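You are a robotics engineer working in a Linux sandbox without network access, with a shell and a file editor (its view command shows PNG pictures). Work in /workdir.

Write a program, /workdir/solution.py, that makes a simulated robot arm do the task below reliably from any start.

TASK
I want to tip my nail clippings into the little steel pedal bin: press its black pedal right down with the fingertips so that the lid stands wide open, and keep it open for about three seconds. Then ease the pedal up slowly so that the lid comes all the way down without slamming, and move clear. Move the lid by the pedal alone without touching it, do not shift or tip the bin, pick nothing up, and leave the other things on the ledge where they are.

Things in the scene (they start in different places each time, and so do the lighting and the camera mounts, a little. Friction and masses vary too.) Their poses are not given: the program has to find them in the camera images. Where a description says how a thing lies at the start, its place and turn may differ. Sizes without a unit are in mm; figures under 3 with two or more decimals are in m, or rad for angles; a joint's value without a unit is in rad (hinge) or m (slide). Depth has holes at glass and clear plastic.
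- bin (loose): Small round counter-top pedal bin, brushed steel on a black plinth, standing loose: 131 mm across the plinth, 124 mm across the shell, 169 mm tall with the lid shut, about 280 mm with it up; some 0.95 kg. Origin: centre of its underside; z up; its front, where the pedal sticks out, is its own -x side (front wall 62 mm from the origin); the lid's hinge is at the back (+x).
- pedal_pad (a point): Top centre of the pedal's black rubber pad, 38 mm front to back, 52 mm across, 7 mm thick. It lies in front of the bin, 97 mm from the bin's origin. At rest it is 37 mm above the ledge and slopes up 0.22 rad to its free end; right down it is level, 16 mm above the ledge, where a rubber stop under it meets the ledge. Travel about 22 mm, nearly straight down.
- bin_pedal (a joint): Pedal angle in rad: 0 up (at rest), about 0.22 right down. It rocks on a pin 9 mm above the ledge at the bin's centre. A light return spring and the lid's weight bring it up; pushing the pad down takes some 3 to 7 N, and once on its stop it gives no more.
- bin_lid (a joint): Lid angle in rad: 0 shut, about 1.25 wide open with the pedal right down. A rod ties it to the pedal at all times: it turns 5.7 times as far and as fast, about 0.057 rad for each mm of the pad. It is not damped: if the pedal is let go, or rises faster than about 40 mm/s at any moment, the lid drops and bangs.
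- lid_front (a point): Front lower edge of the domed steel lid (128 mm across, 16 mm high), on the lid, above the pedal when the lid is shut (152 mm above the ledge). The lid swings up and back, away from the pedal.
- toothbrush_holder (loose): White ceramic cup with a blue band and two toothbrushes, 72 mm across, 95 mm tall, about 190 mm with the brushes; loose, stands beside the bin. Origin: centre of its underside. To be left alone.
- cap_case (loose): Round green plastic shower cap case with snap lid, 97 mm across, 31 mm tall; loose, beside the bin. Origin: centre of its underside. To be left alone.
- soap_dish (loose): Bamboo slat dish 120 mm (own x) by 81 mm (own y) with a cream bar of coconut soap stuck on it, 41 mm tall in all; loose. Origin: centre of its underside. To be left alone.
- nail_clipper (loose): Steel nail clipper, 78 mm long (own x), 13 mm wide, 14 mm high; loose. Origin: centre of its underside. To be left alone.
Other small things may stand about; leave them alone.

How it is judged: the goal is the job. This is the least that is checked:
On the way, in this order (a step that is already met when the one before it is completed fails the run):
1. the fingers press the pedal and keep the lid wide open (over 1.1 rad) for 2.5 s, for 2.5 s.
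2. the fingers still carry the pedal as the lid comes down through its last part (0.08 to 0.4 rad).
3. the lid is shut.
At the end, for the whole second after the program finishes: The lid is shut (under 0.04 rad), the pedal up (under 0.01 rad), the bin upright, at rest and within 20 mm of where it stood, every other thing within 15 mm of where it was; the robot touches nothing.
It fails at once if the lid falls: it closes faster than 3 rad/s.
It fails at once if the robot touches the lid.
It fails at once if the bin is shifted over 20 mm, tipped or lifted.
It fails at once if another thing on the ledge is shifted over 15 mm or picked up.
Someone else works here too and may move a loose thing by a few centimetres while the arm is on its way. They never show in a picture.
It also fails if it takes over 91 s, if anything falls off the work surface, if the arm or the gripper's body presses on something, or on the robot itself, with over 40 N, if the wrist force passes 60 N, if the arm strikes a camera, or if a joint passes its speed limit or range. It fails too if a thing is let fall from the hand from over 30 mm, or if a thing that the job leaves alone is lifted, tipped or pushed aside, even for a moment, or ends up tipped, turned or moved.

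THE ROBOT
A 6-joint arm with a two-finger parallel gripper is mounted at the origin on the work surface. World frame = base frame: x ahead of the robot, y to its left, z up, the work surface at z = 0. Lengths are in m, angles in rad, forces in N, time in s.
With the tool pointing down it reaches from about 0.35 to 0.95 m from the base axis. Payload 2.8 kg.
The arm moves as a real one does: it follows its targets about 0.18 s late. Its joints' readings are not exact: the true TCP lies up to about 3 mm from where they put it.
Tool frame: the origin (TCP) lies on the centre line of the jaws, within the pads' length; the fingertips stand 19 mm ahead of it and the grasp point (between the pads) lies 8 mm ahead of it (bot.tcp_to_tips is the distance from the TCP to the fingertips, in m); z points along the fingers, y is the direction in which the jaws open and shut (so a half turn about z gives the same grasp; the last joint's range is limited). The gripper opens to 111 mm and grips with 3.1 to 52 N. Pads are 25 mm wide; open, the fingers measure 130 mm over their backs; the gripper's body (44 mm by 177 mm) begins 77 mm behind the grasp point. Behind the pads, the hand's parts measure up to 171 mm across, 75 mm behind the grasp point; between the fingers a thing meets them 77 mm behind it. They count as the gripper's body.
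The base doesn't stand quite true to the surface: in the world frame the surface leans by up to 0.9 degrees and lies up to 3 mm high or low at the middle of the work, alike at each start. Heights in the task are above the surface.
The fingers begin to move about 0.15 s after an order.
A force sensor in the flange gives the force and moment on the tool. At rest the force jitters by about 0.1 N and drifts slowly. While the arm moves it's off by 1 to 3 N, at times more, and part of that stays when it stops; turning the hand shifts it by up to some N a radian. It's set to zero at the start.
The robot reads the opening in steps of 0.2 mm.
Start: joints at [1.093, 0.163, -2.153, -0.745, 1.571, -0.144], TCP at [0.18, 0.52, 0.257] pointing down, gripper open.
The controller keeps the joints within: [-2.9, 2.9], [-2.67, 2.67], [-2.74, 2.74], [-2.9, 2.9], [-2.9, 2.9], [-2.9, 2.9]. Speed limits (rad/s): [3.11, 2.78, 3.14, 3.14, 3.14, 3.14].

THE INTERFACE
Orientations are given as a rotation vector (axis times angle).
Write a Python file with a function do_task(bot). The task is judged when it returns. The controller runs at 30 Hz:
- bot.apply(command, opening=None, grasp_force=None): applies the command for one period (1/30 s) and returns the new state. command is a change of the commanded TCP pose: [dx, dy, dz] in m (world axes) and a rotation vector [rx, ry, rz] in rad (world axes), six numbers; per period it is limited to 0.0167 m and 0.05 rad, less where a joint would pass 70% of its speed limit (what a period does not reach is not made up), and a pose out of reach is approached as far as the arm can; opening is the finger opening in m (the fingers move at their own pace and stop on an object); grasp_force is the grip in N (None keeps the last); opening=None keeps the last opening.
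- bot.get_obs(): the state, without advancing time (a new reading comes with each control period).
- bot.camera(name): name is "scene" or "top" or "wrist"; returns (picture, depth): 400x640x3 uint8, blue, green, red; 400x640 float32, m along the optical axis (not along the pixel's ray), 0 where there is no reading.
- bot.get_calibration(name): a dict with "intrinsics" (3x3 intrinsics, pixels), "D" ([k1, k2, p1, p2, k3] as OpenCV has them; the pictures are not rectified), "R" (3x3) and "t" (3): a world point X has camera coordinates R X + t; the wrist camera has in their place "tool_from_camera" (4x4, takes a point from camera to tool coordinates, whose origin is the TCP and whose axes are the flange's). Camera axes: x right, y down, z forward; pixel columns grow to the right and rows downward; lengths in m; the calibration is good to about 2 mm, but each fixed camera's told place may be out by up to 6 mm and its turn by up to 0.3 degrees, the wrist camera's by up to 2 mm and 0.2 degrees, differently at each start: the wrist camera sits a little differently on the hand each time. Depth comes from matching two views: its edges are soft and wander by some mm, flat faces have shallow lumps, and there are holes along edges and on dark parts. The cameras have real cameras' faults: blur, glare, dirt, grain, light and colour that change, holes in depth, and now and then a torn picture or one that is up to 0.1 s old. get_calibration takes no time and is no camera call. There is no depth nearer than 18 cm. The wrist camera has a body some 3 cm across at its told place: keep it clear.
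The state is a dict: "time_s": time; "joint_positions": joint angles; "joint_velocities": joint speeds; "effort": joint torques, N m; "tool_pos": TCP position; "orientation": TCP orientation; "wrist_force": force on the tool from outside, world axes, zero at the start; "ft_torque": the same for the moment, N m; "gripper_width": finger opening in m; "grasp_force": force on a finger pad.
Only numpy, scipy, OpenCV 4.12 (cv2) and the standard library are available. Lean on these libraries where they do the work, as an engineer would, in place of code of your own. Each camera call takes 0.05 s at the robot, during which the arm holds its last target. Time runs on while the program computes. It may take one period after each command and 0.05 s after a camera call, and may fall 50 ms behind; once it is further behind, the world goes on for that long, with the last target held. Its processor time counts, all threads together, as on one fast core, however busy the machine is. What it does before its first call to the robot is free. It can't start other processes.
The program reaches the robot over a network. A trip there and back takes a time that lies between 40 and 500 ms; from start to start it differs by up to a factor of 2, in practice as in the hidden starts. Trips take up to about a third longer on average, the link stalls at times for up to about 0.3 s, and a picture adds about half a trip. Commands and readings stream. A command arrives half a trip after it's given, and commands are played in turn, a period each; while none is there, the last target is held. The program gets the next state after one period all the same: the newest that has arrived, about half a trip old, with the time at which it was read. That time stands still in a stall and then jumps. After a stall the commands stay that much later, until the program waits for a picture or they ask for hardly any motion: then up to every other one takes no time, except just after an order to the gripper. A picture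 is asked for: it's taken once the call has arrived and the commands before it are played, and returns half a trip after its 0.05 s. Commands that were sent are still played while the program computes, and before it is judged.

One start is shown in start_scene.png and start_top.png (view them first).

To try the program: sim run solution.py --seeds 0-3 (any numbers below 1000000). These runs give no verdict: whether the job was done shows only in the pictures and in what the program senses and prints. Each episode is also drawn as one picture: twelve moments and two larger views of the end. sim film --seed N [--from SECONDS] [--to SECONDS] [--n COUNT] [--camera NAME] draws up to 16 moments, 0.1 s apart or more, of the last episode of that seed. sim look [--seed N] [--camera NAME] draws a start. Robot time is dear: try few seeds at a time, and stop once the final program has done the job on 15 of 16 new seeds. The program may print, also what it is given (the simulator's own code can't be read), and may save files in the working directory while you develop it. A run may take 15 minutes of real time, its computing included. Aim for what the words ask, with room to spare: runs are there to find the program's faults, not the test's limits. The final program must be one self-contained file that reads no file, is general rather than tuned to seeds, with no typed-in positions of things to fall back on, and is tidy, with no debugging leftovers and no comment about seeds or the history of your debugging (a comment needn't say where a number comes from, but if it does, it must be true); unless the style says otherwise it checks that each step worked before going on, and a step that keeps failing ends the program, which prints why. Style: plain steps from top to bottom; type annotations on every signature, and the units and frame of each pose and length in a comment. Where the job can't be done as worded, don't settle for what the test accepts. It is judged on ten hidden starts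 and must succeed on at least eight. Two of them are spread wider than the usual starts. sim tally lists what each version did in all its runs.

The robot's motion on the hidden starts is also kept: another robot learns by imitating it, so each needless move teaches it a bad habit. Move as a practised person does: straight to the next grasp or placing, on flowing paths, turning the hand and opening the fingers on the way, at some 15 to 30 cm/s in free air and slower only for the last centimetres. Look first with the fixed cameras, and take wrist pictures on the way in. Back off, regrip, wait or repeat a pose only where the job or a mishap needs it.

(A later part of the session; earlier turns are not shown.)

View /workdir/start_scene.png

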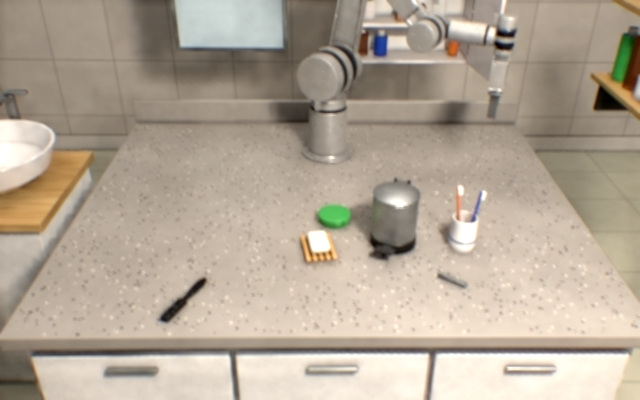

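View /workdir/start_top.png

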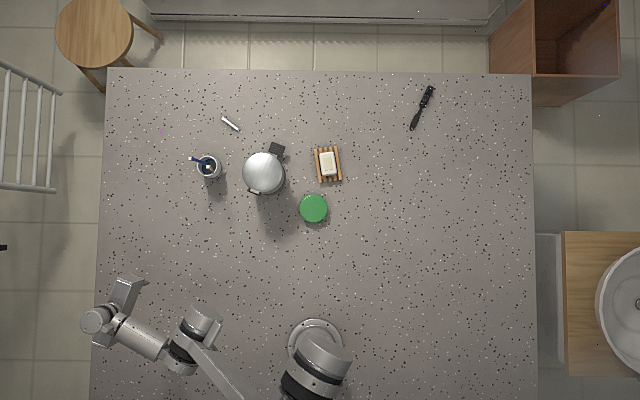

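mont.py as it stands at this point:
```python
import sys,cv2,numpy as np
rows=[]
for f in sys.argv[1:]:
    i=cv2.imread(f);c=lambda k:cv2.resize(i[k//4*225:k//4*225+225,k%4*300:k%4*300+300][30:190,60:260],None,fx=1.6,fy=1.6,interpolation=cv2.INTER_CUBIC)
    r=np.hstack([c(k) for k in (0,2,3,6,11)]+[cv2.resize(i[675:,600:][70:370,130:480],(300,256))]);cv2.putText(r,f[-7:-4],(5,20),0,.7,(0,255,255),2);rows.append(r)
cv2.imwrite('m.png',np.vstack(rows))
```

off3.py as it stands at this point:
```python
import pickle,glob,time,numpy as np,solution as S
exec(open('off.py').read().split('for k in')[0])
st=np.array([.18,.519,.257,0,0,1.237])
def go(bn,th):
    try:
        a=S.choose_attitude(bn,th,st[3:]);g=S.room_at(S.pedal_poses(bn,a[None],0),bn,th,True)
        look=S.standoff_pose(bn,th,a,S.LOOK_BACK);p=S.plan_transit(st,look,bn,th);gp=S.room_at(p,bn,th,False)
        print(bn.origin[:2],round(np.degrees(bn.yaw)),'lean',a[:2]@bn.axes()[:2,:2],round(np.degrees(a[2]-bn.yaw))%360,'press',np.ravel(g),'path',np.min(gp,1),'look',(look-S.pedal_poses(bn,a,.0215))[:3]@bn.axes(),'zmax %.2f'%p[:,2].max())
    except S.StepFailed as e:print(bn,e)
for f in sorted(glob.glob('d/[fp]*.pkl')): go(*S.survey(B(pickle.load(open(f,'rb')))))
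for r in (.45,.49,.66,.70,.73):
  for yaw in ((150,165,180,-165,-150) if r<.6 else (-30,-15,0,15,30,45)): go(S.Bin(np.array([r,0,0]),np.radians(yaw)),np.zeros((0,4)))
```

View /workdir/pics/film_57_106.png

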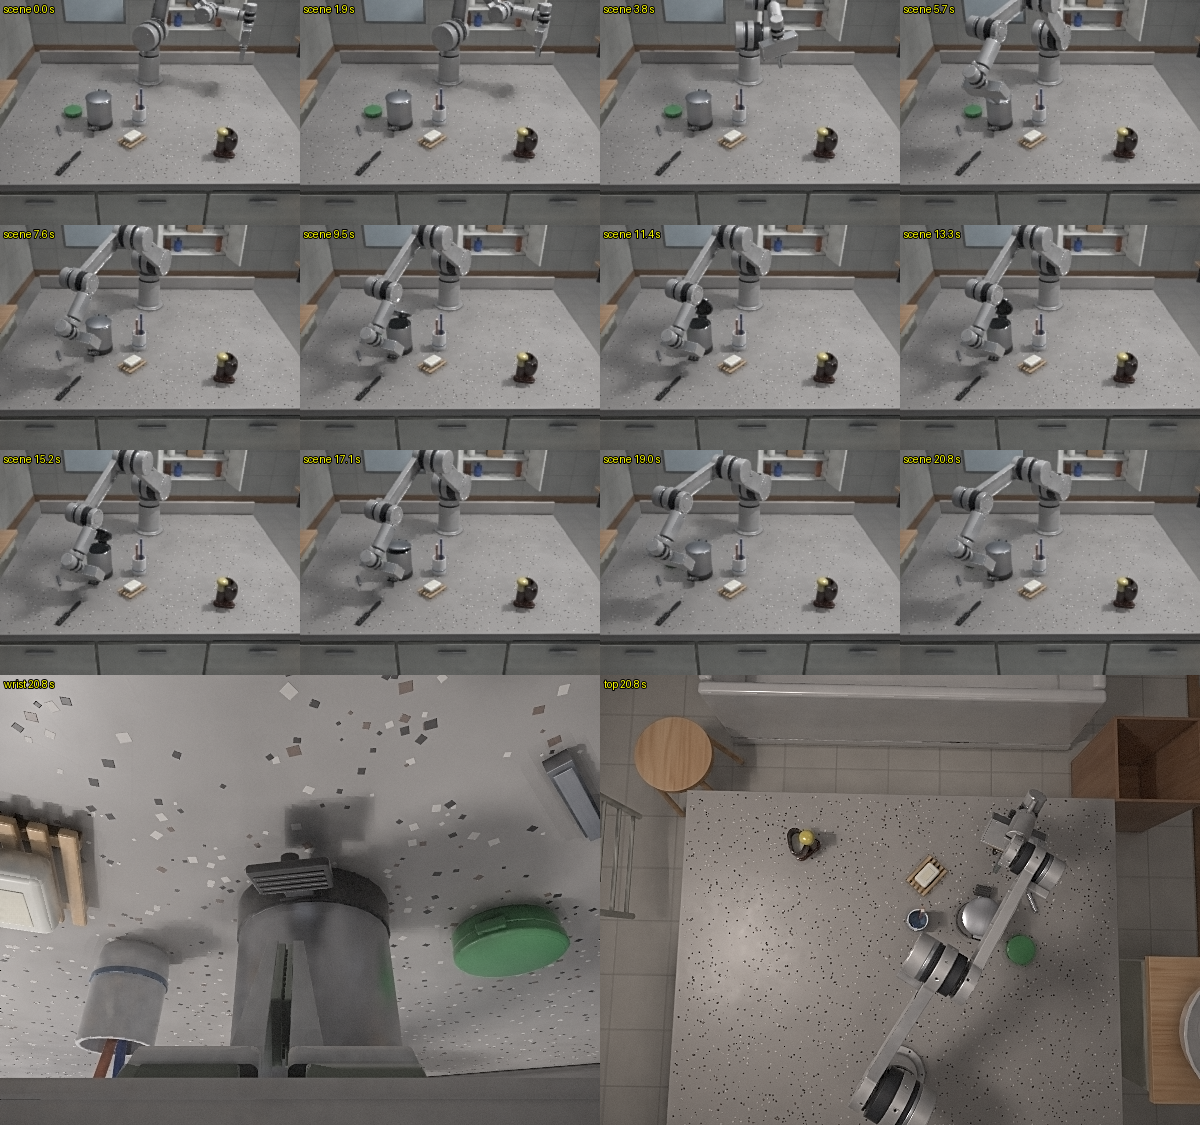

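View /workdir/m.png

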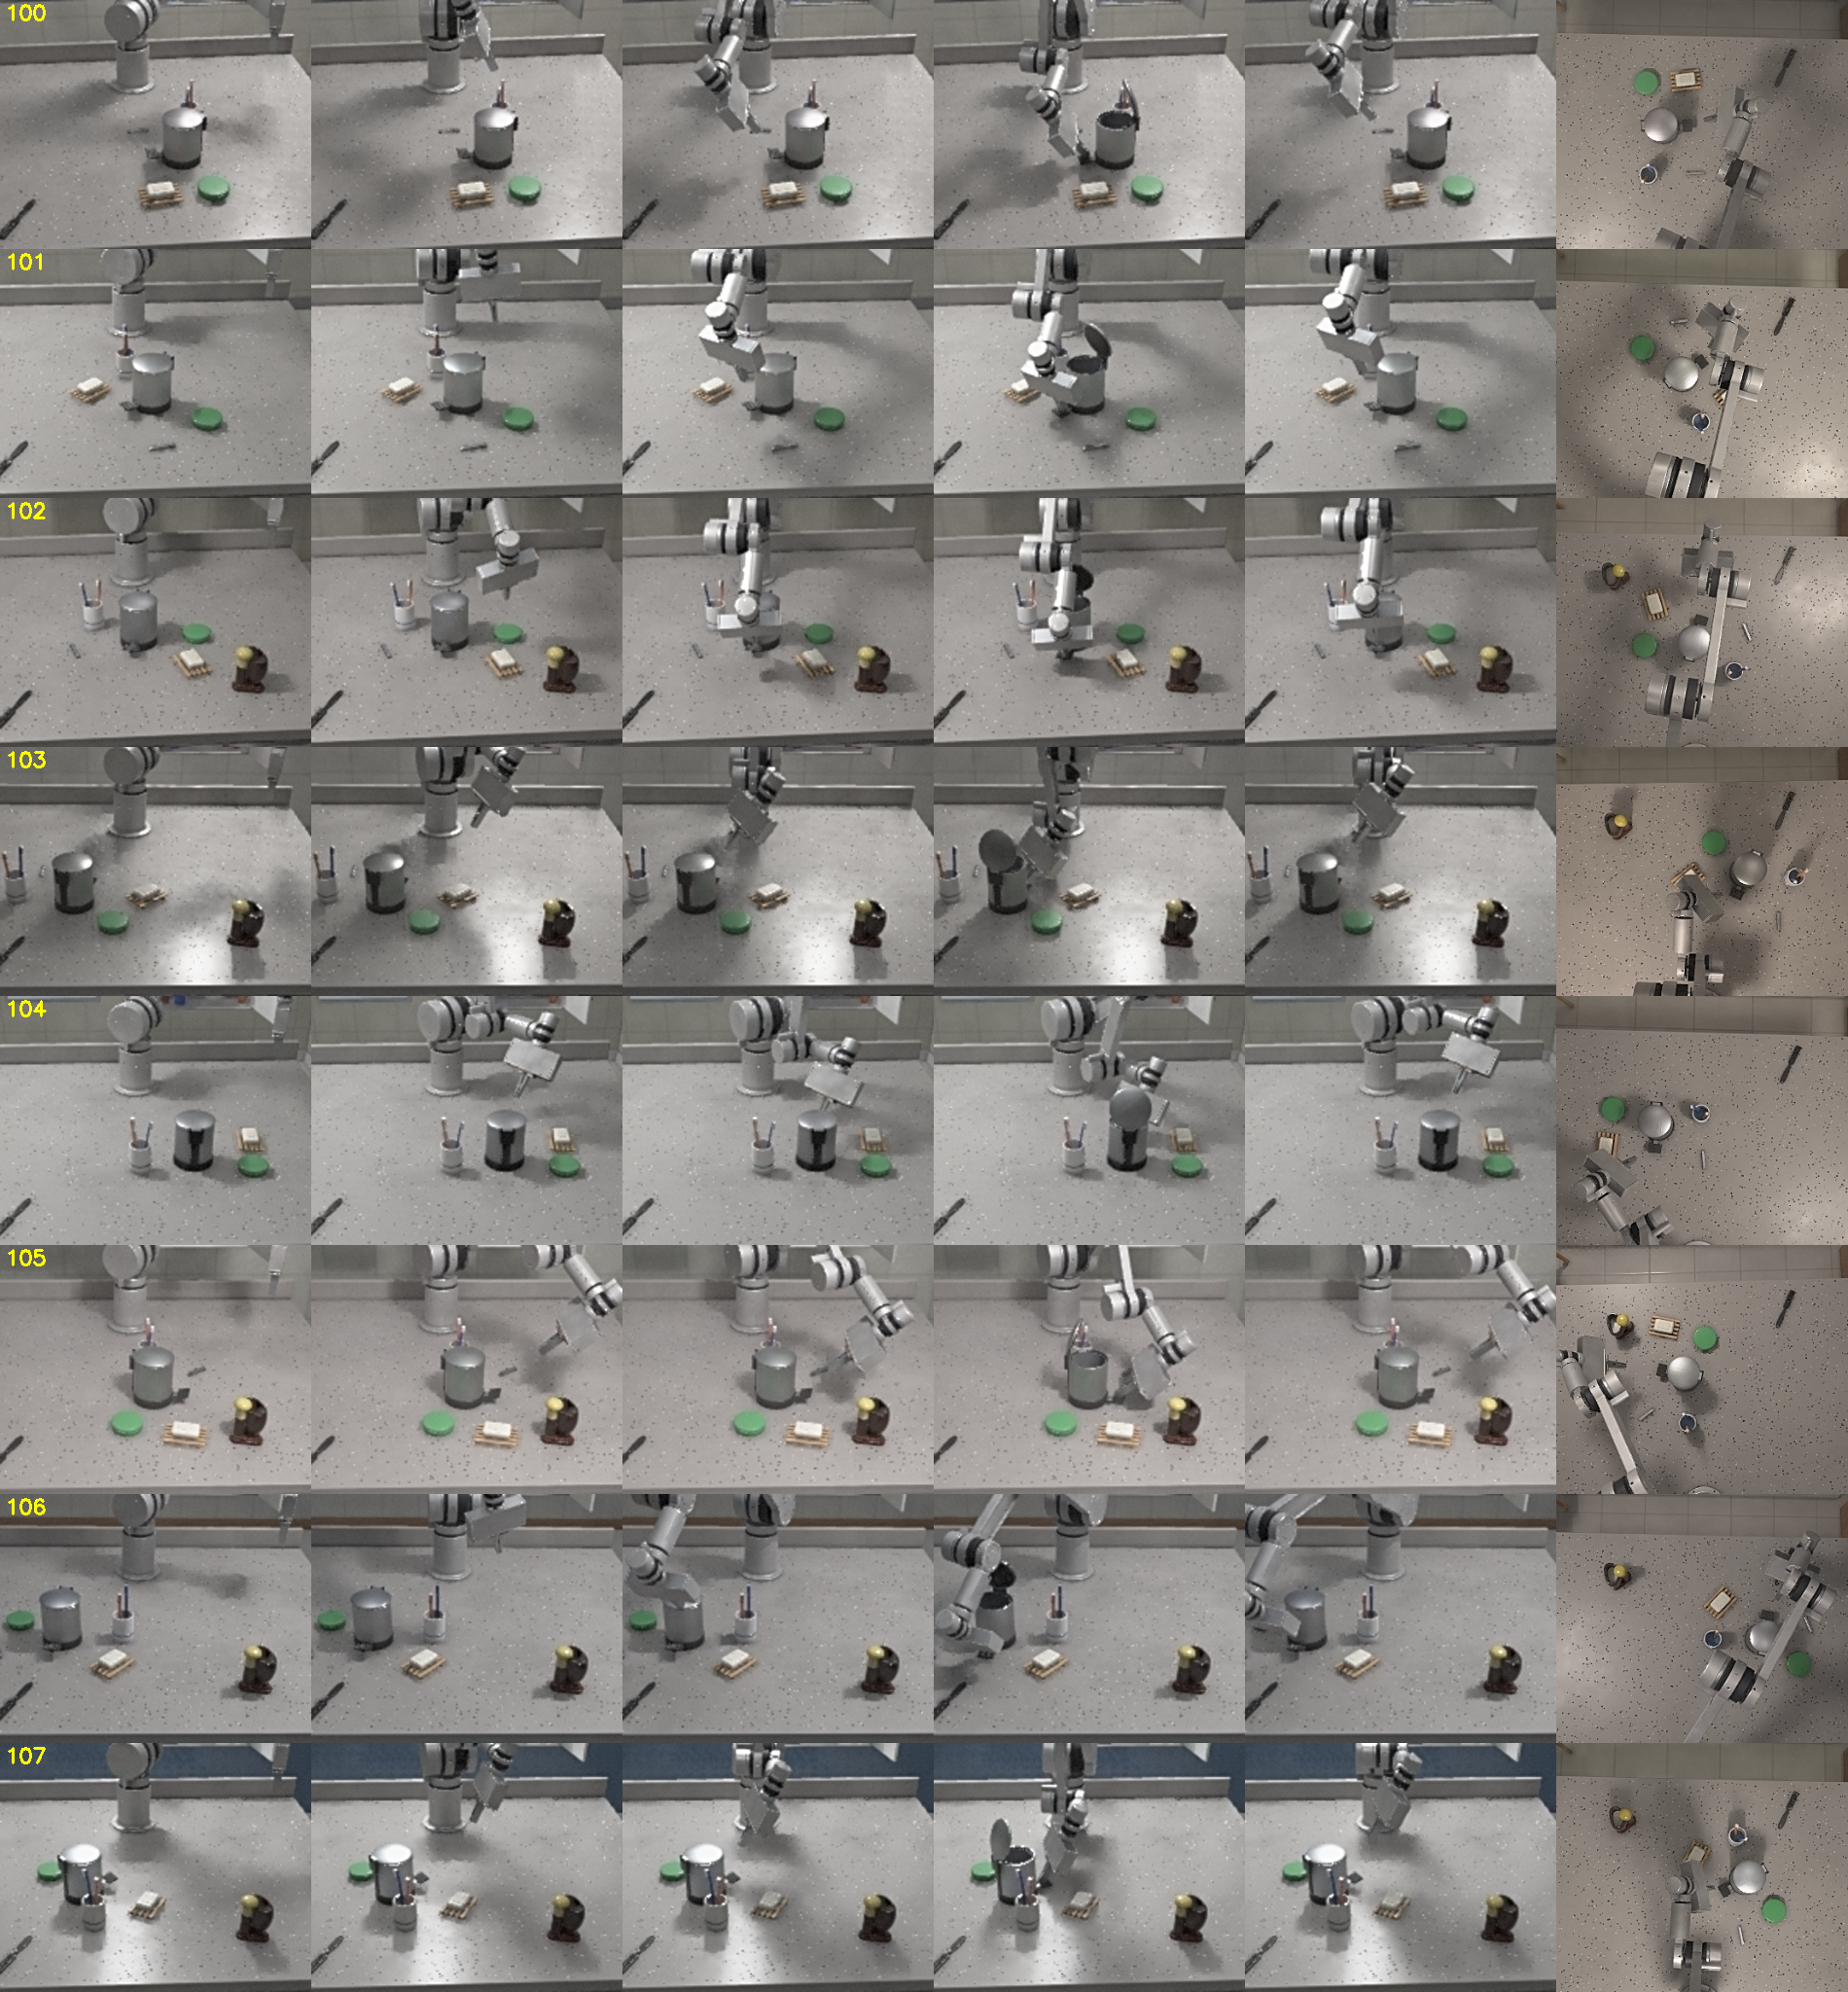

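```bash
cd /workdir; sim run solution.py --seeds 108-115 | grep -v -e printed -e drawn; python3 mont.py $(ls -t pics/film_*_1[01][0-9].png | head -8 | sort)
```

View /workdir/m.png

```text
seed 108: ran (19.93 s, 0.29 s of it while the program computed)
  peaks (forces smoothed over 0.04 s; joint_speed as a share of its limit): {'wrist_N': 14.96, 'joint_speed': 0.25}
    Done: pedal pressed 23 mm, lid wide open for 3.9 s, pedal let up at 21 mm/s at most, bin seen 3 mm from where it stood.
seed 109: ran (19.37 s, 0.31 s of it while the program computed)
  peaks (forces smoothed over 0.04 s; joint_speed as a share of its limit): {'wrist_N': 15.53, 'joint_speed': 0.27}
    Done: pedal pressed 23 mm, lid wide open for 3.6 s, pedal let up at 15 mm/s at most, bin seen 3 mm from where it stood.
seed 110: ran (19.49 s, 0.29 s of it while the program computed)
  peaks (forces smoothed over 0.04 s; joint_speed as a share of its limit): {'wrist_N': 15.89, 'joint_speed': 0.26}
    Done: pedal pressed 23 mm, lid wide open for 3.8 s, pedal let up at 19 mm/s at most, bin seen 4 mm from where it stood.
seed 111: ran (19.81 s, 0.29 s of it while the program computed)
  peaks (forces smoothed over 0.04 s; joint_speed as a share of its limit): {'wrist_N': 17.38, 'joint_speed': 0.23}
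    Done: pedal pressed 22 mm, lid wide open for 4.2 s, pedal let up at 21 mm/s at most, bin seen 3 mm from where it stood.
seed 112: ran (19.9 s, 0.24 s of it while the program computed)
  peaks (forces smoothed over 0.04 s; joint_speed as a share of its limit): {'wrist_N': 15.87, 'joint_speed': 0.32}
    Done: pedal pressed 23 mm, lid wide open for 4.3 s, pedal let up at 23 mm/s at most, bin seen 6 mm from where it stood.
seed 113: ran (19.67 s, 0.25 s of it while the program computed)
  peaks (forces smoothed over 0.04 s; joint_speed as a share of its limit): {'wrist_N': 16.87, 'joint_speed': 0.33}
    Done: pedal pressed 22 mm, lid wide open for 4.7 s, pedal let up at 27 mm/s at most, bin seen 2 mm from where it stood.
seed 114: ran (20.1 s, 0.26 s of it while the program computed)
  peaks (forces smoothed over 0.04 s; joint_speed as a share of its limit): {'wrist_N': 20.18, 'joint_speed': 0.27}
    Done: pedal pressed 22 mm, lid wide open for 3.6 s, pedal let up at 15 mm/s at most, bin seen 2 mm from where it stood.
seed 115: ran (19.15 s, 0.28 s of it while the program computed)
  peaks (forces smoothed over 0.04 s; joint_speed as a share of its limit): {'wrist_N': 17.96, 'joint_speed': 0.23}
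    Done: pedal pressed 22 mm, lid wide open for 4.4 s, pedal let up at 23 mm/s at most, bin seen 1 mm from where it stood.
8 run
```

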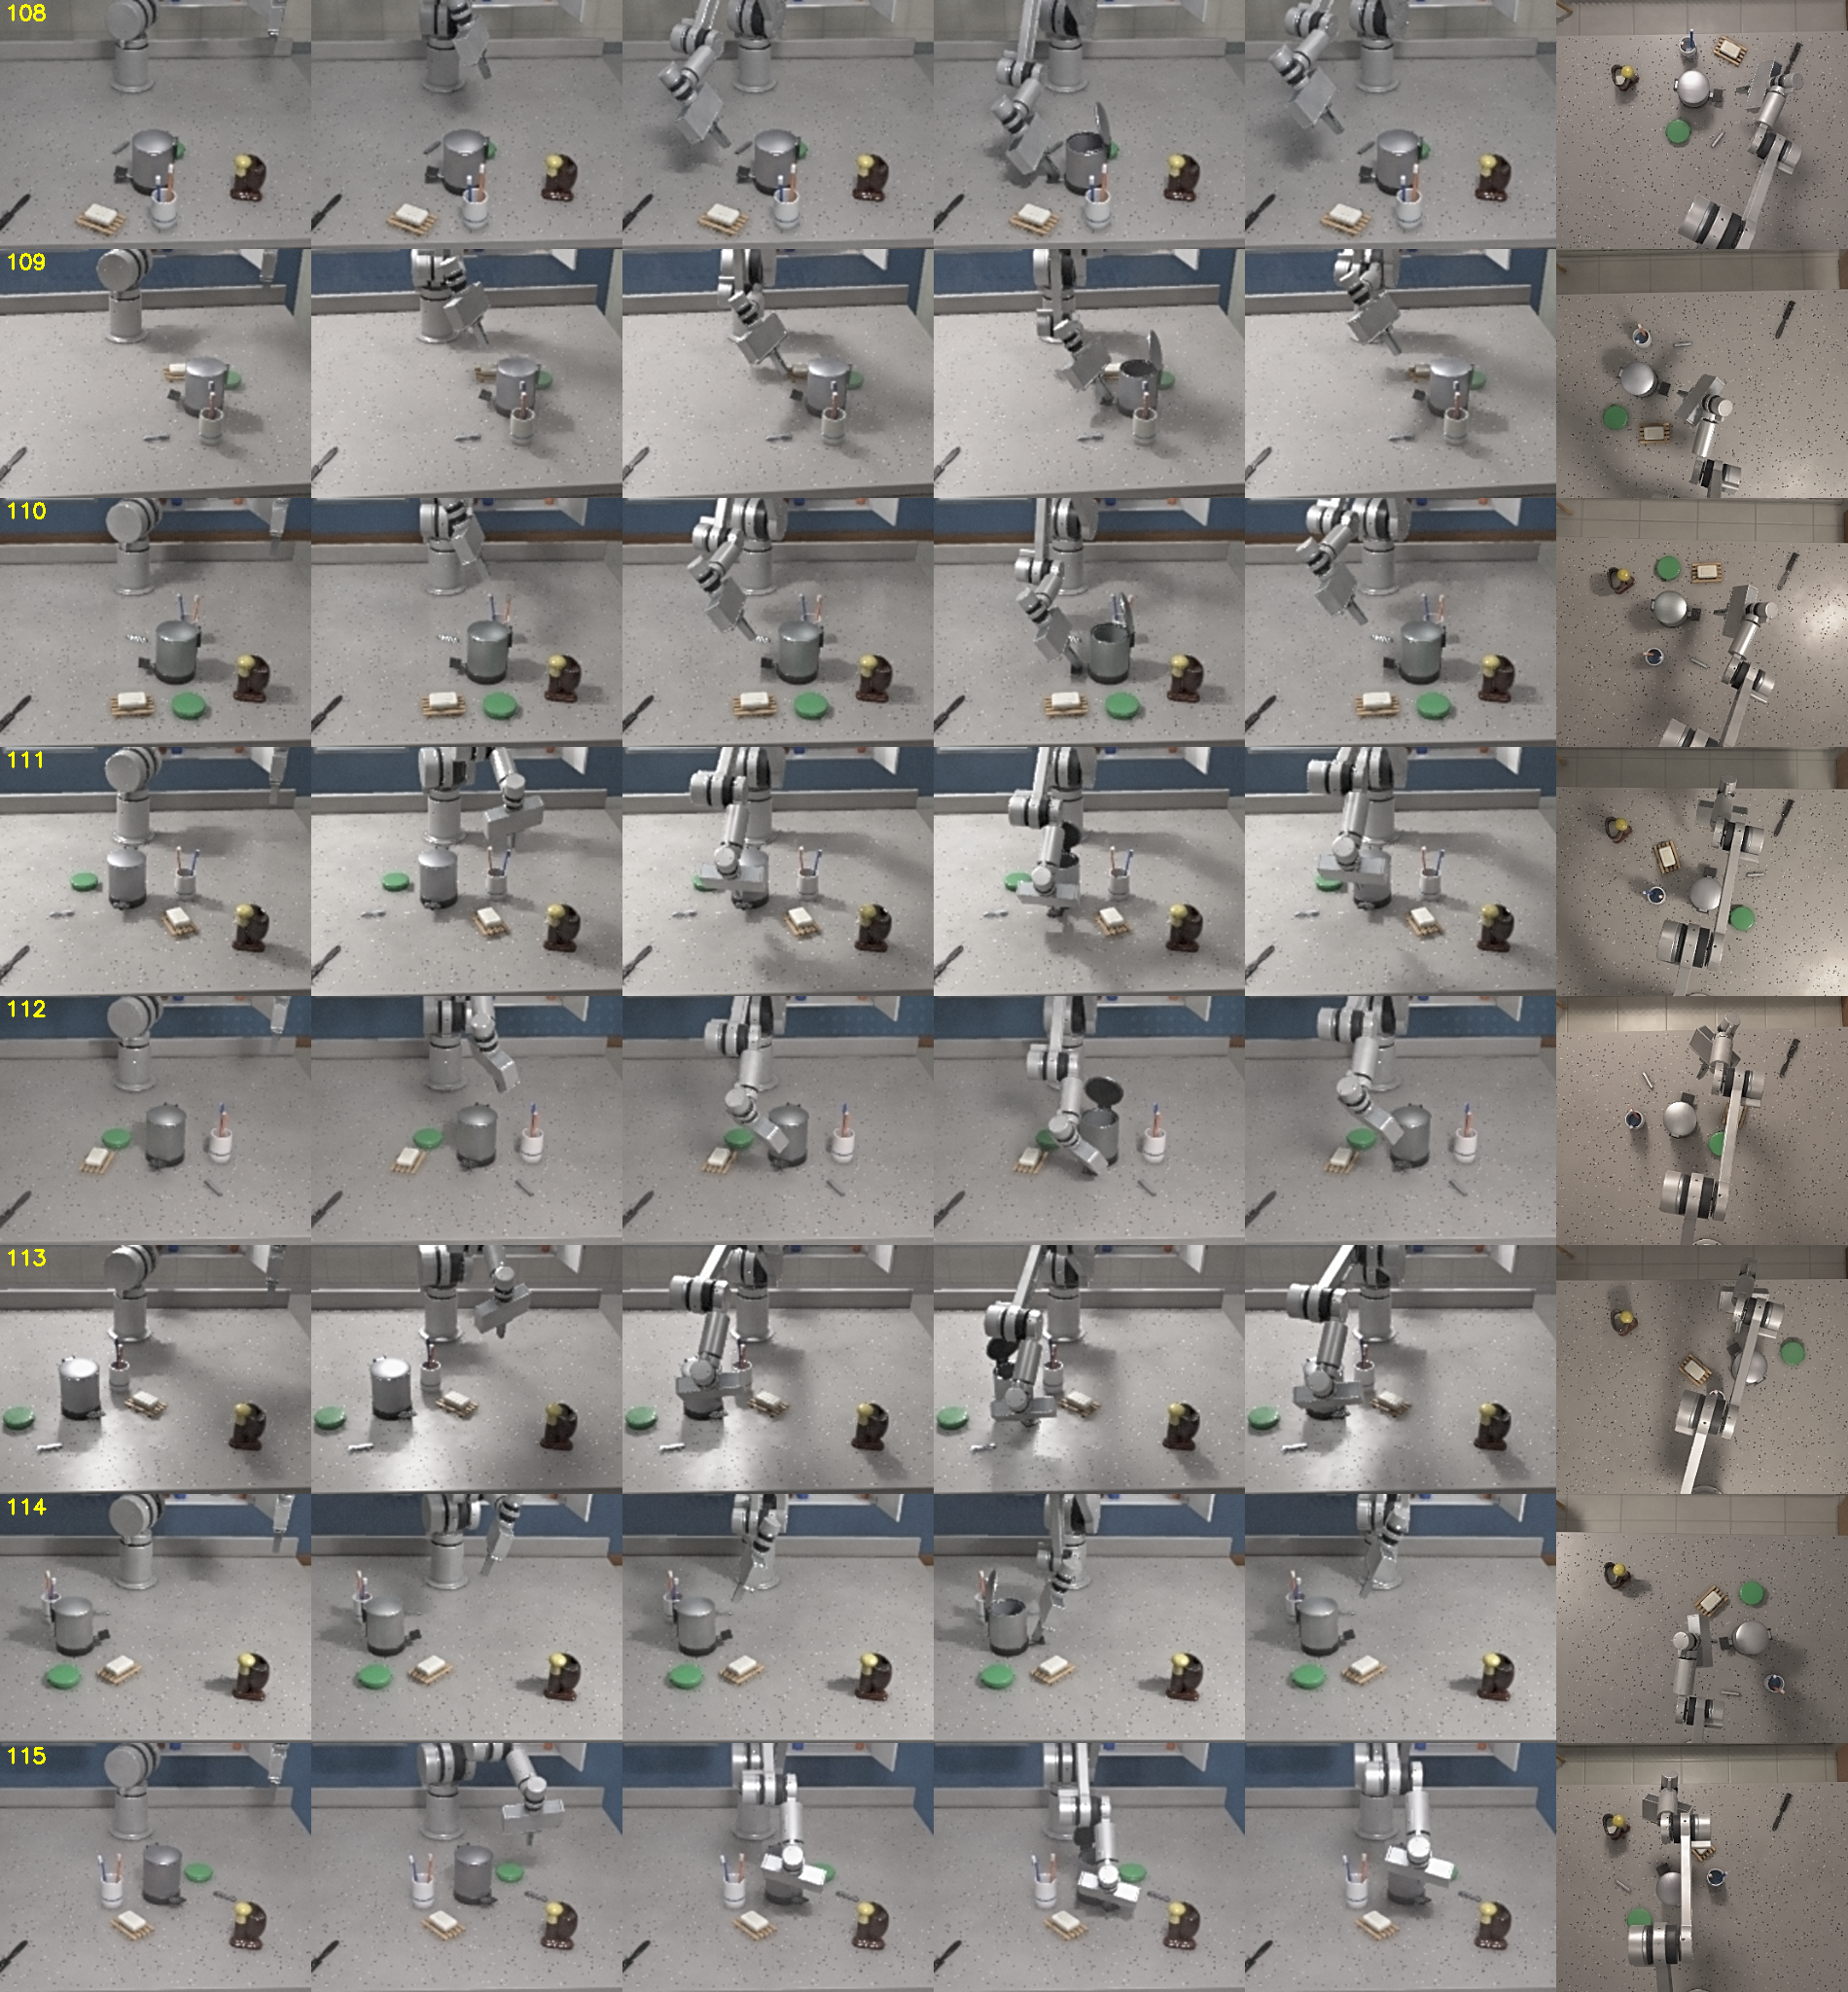

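```bash
cd /workdir; cat > off4.py <<'E'
import pickle,glob,numpy as np,solution as S
exec(open('off.py').read().split('for k in')[0])
st=np.array([.18,.519,.257,0,0,1.237]);rng=np.random.default_rng(0);G=[];bad=0;n=0
for f in sorted(glob.glob('d/[fp]*.pkl')):
    b,th=S.survey(B(pickle.load(open(f,'rb'))));fix=np.linalg.norm(th[:,:2]-[.755,.34],axis=1)<.05
    for _ in range(20):
        o=np.array([rng.uniform(.46,.70),rng.uniform(-.3,.3),0]);d=rng.uniform(-np.pi,np.pi);R=S.Bin(o,d).axes()[:2,:2]
        t=th.copy();t[~fix,:2]=(th[~fix,:2]-b.origin[:2])@R.T+o[:2];bn=S.Bin(o,b.yaw+d);pad=bn.to_world(np.array([.1,0,0]))
        if fix.any() and min(np.linalg.norm(p[:2]-[.755,.34]) for p in (o,pad))<.17: t=t[~fix]
        n+=1
        try:
            a=S.choose_attitude(bn,t,st[3:]);p=S.plan_transit(st,S.standoff_pose(bn,t,a,.075),bn,t)
            G.append(np.r_[S.room_at(S.pedal_poses(bn,a[None],0),bn,t,True)[:2,0],S.room_at(p,bn,t,False).min(1)[:2]])
        except S.StepFailed as e: bad+=1;print(o,round(np.degrees(bn.yaw))%360,e)
print(n,bad,np.percentile(G,[0,2,10,50],axis=0))
E
python3 off4.py; sim tally | tail -8; grep -n -i -E "seed|open\(|pickle" solution.py; wc -l solution.py
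```

```text
[ 0.663 -0.298  0.   ] 12 there is no room for the hand at the pedal
[ 0.694 -0.251  0.   ] 351 there is no room for the hand at the pedal
440 2 [[0.008 0.017 0.048 0.043]
 [0.02  0.038 0.05  0.051]
 [0.029 0.044 0.052 0.058]
 [0.039 0.058 0.057 0.091]]
version 4, dev.py: 3 runs, on seeds 9-11; peak wrist force 22 N, highest fall 0 mm, largest shift of a thing to be left alone 4 mm
version 5, dev.py: 1 runs, on seeds 12; peak wrist force 32 N, highest fall 0 mm, largest shift of a thing to be left alone 4 mm
version 6, dev.py: 5 runs, on seeds 2-6; peak wrist force 21 N, highest fall 0 mm, largest shift of a thing to be left alone 6 mm
version 7, dev.py: 6 runs, on seeds 5-7,13-15; peak wrist force 21 N, highest fall 0 mm, largest shift of a thing to be left alone 6 mm
version 8, dev.py: 6 runs, on seeds 2,14,16-19; peak wrist force 18 N, highest fall 0 mm, largest shift of a thing to be left alone 2 mm
version 9, t1.py: 4 runs, on seeds 8-11; peak wrist force 20 N, highest fall 0 mm, largest shift of a thing to be left alone 5 mm
version 10, t2.py: 1 runs, on seeds 20; peak wrist force 20 N, highest fall 0 mm, largest shift of a thing to be left alone 1 mm
version 11, solution.py as it stands: 16 runs, on seeds 100-115; peak wrist force 22 N, highest fall 0 mm, largest shift of a thing to be left alone 4 mm
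513:    def keep_open(self) -> None:
599:            pedal.keep_open()
624 solution.py
```

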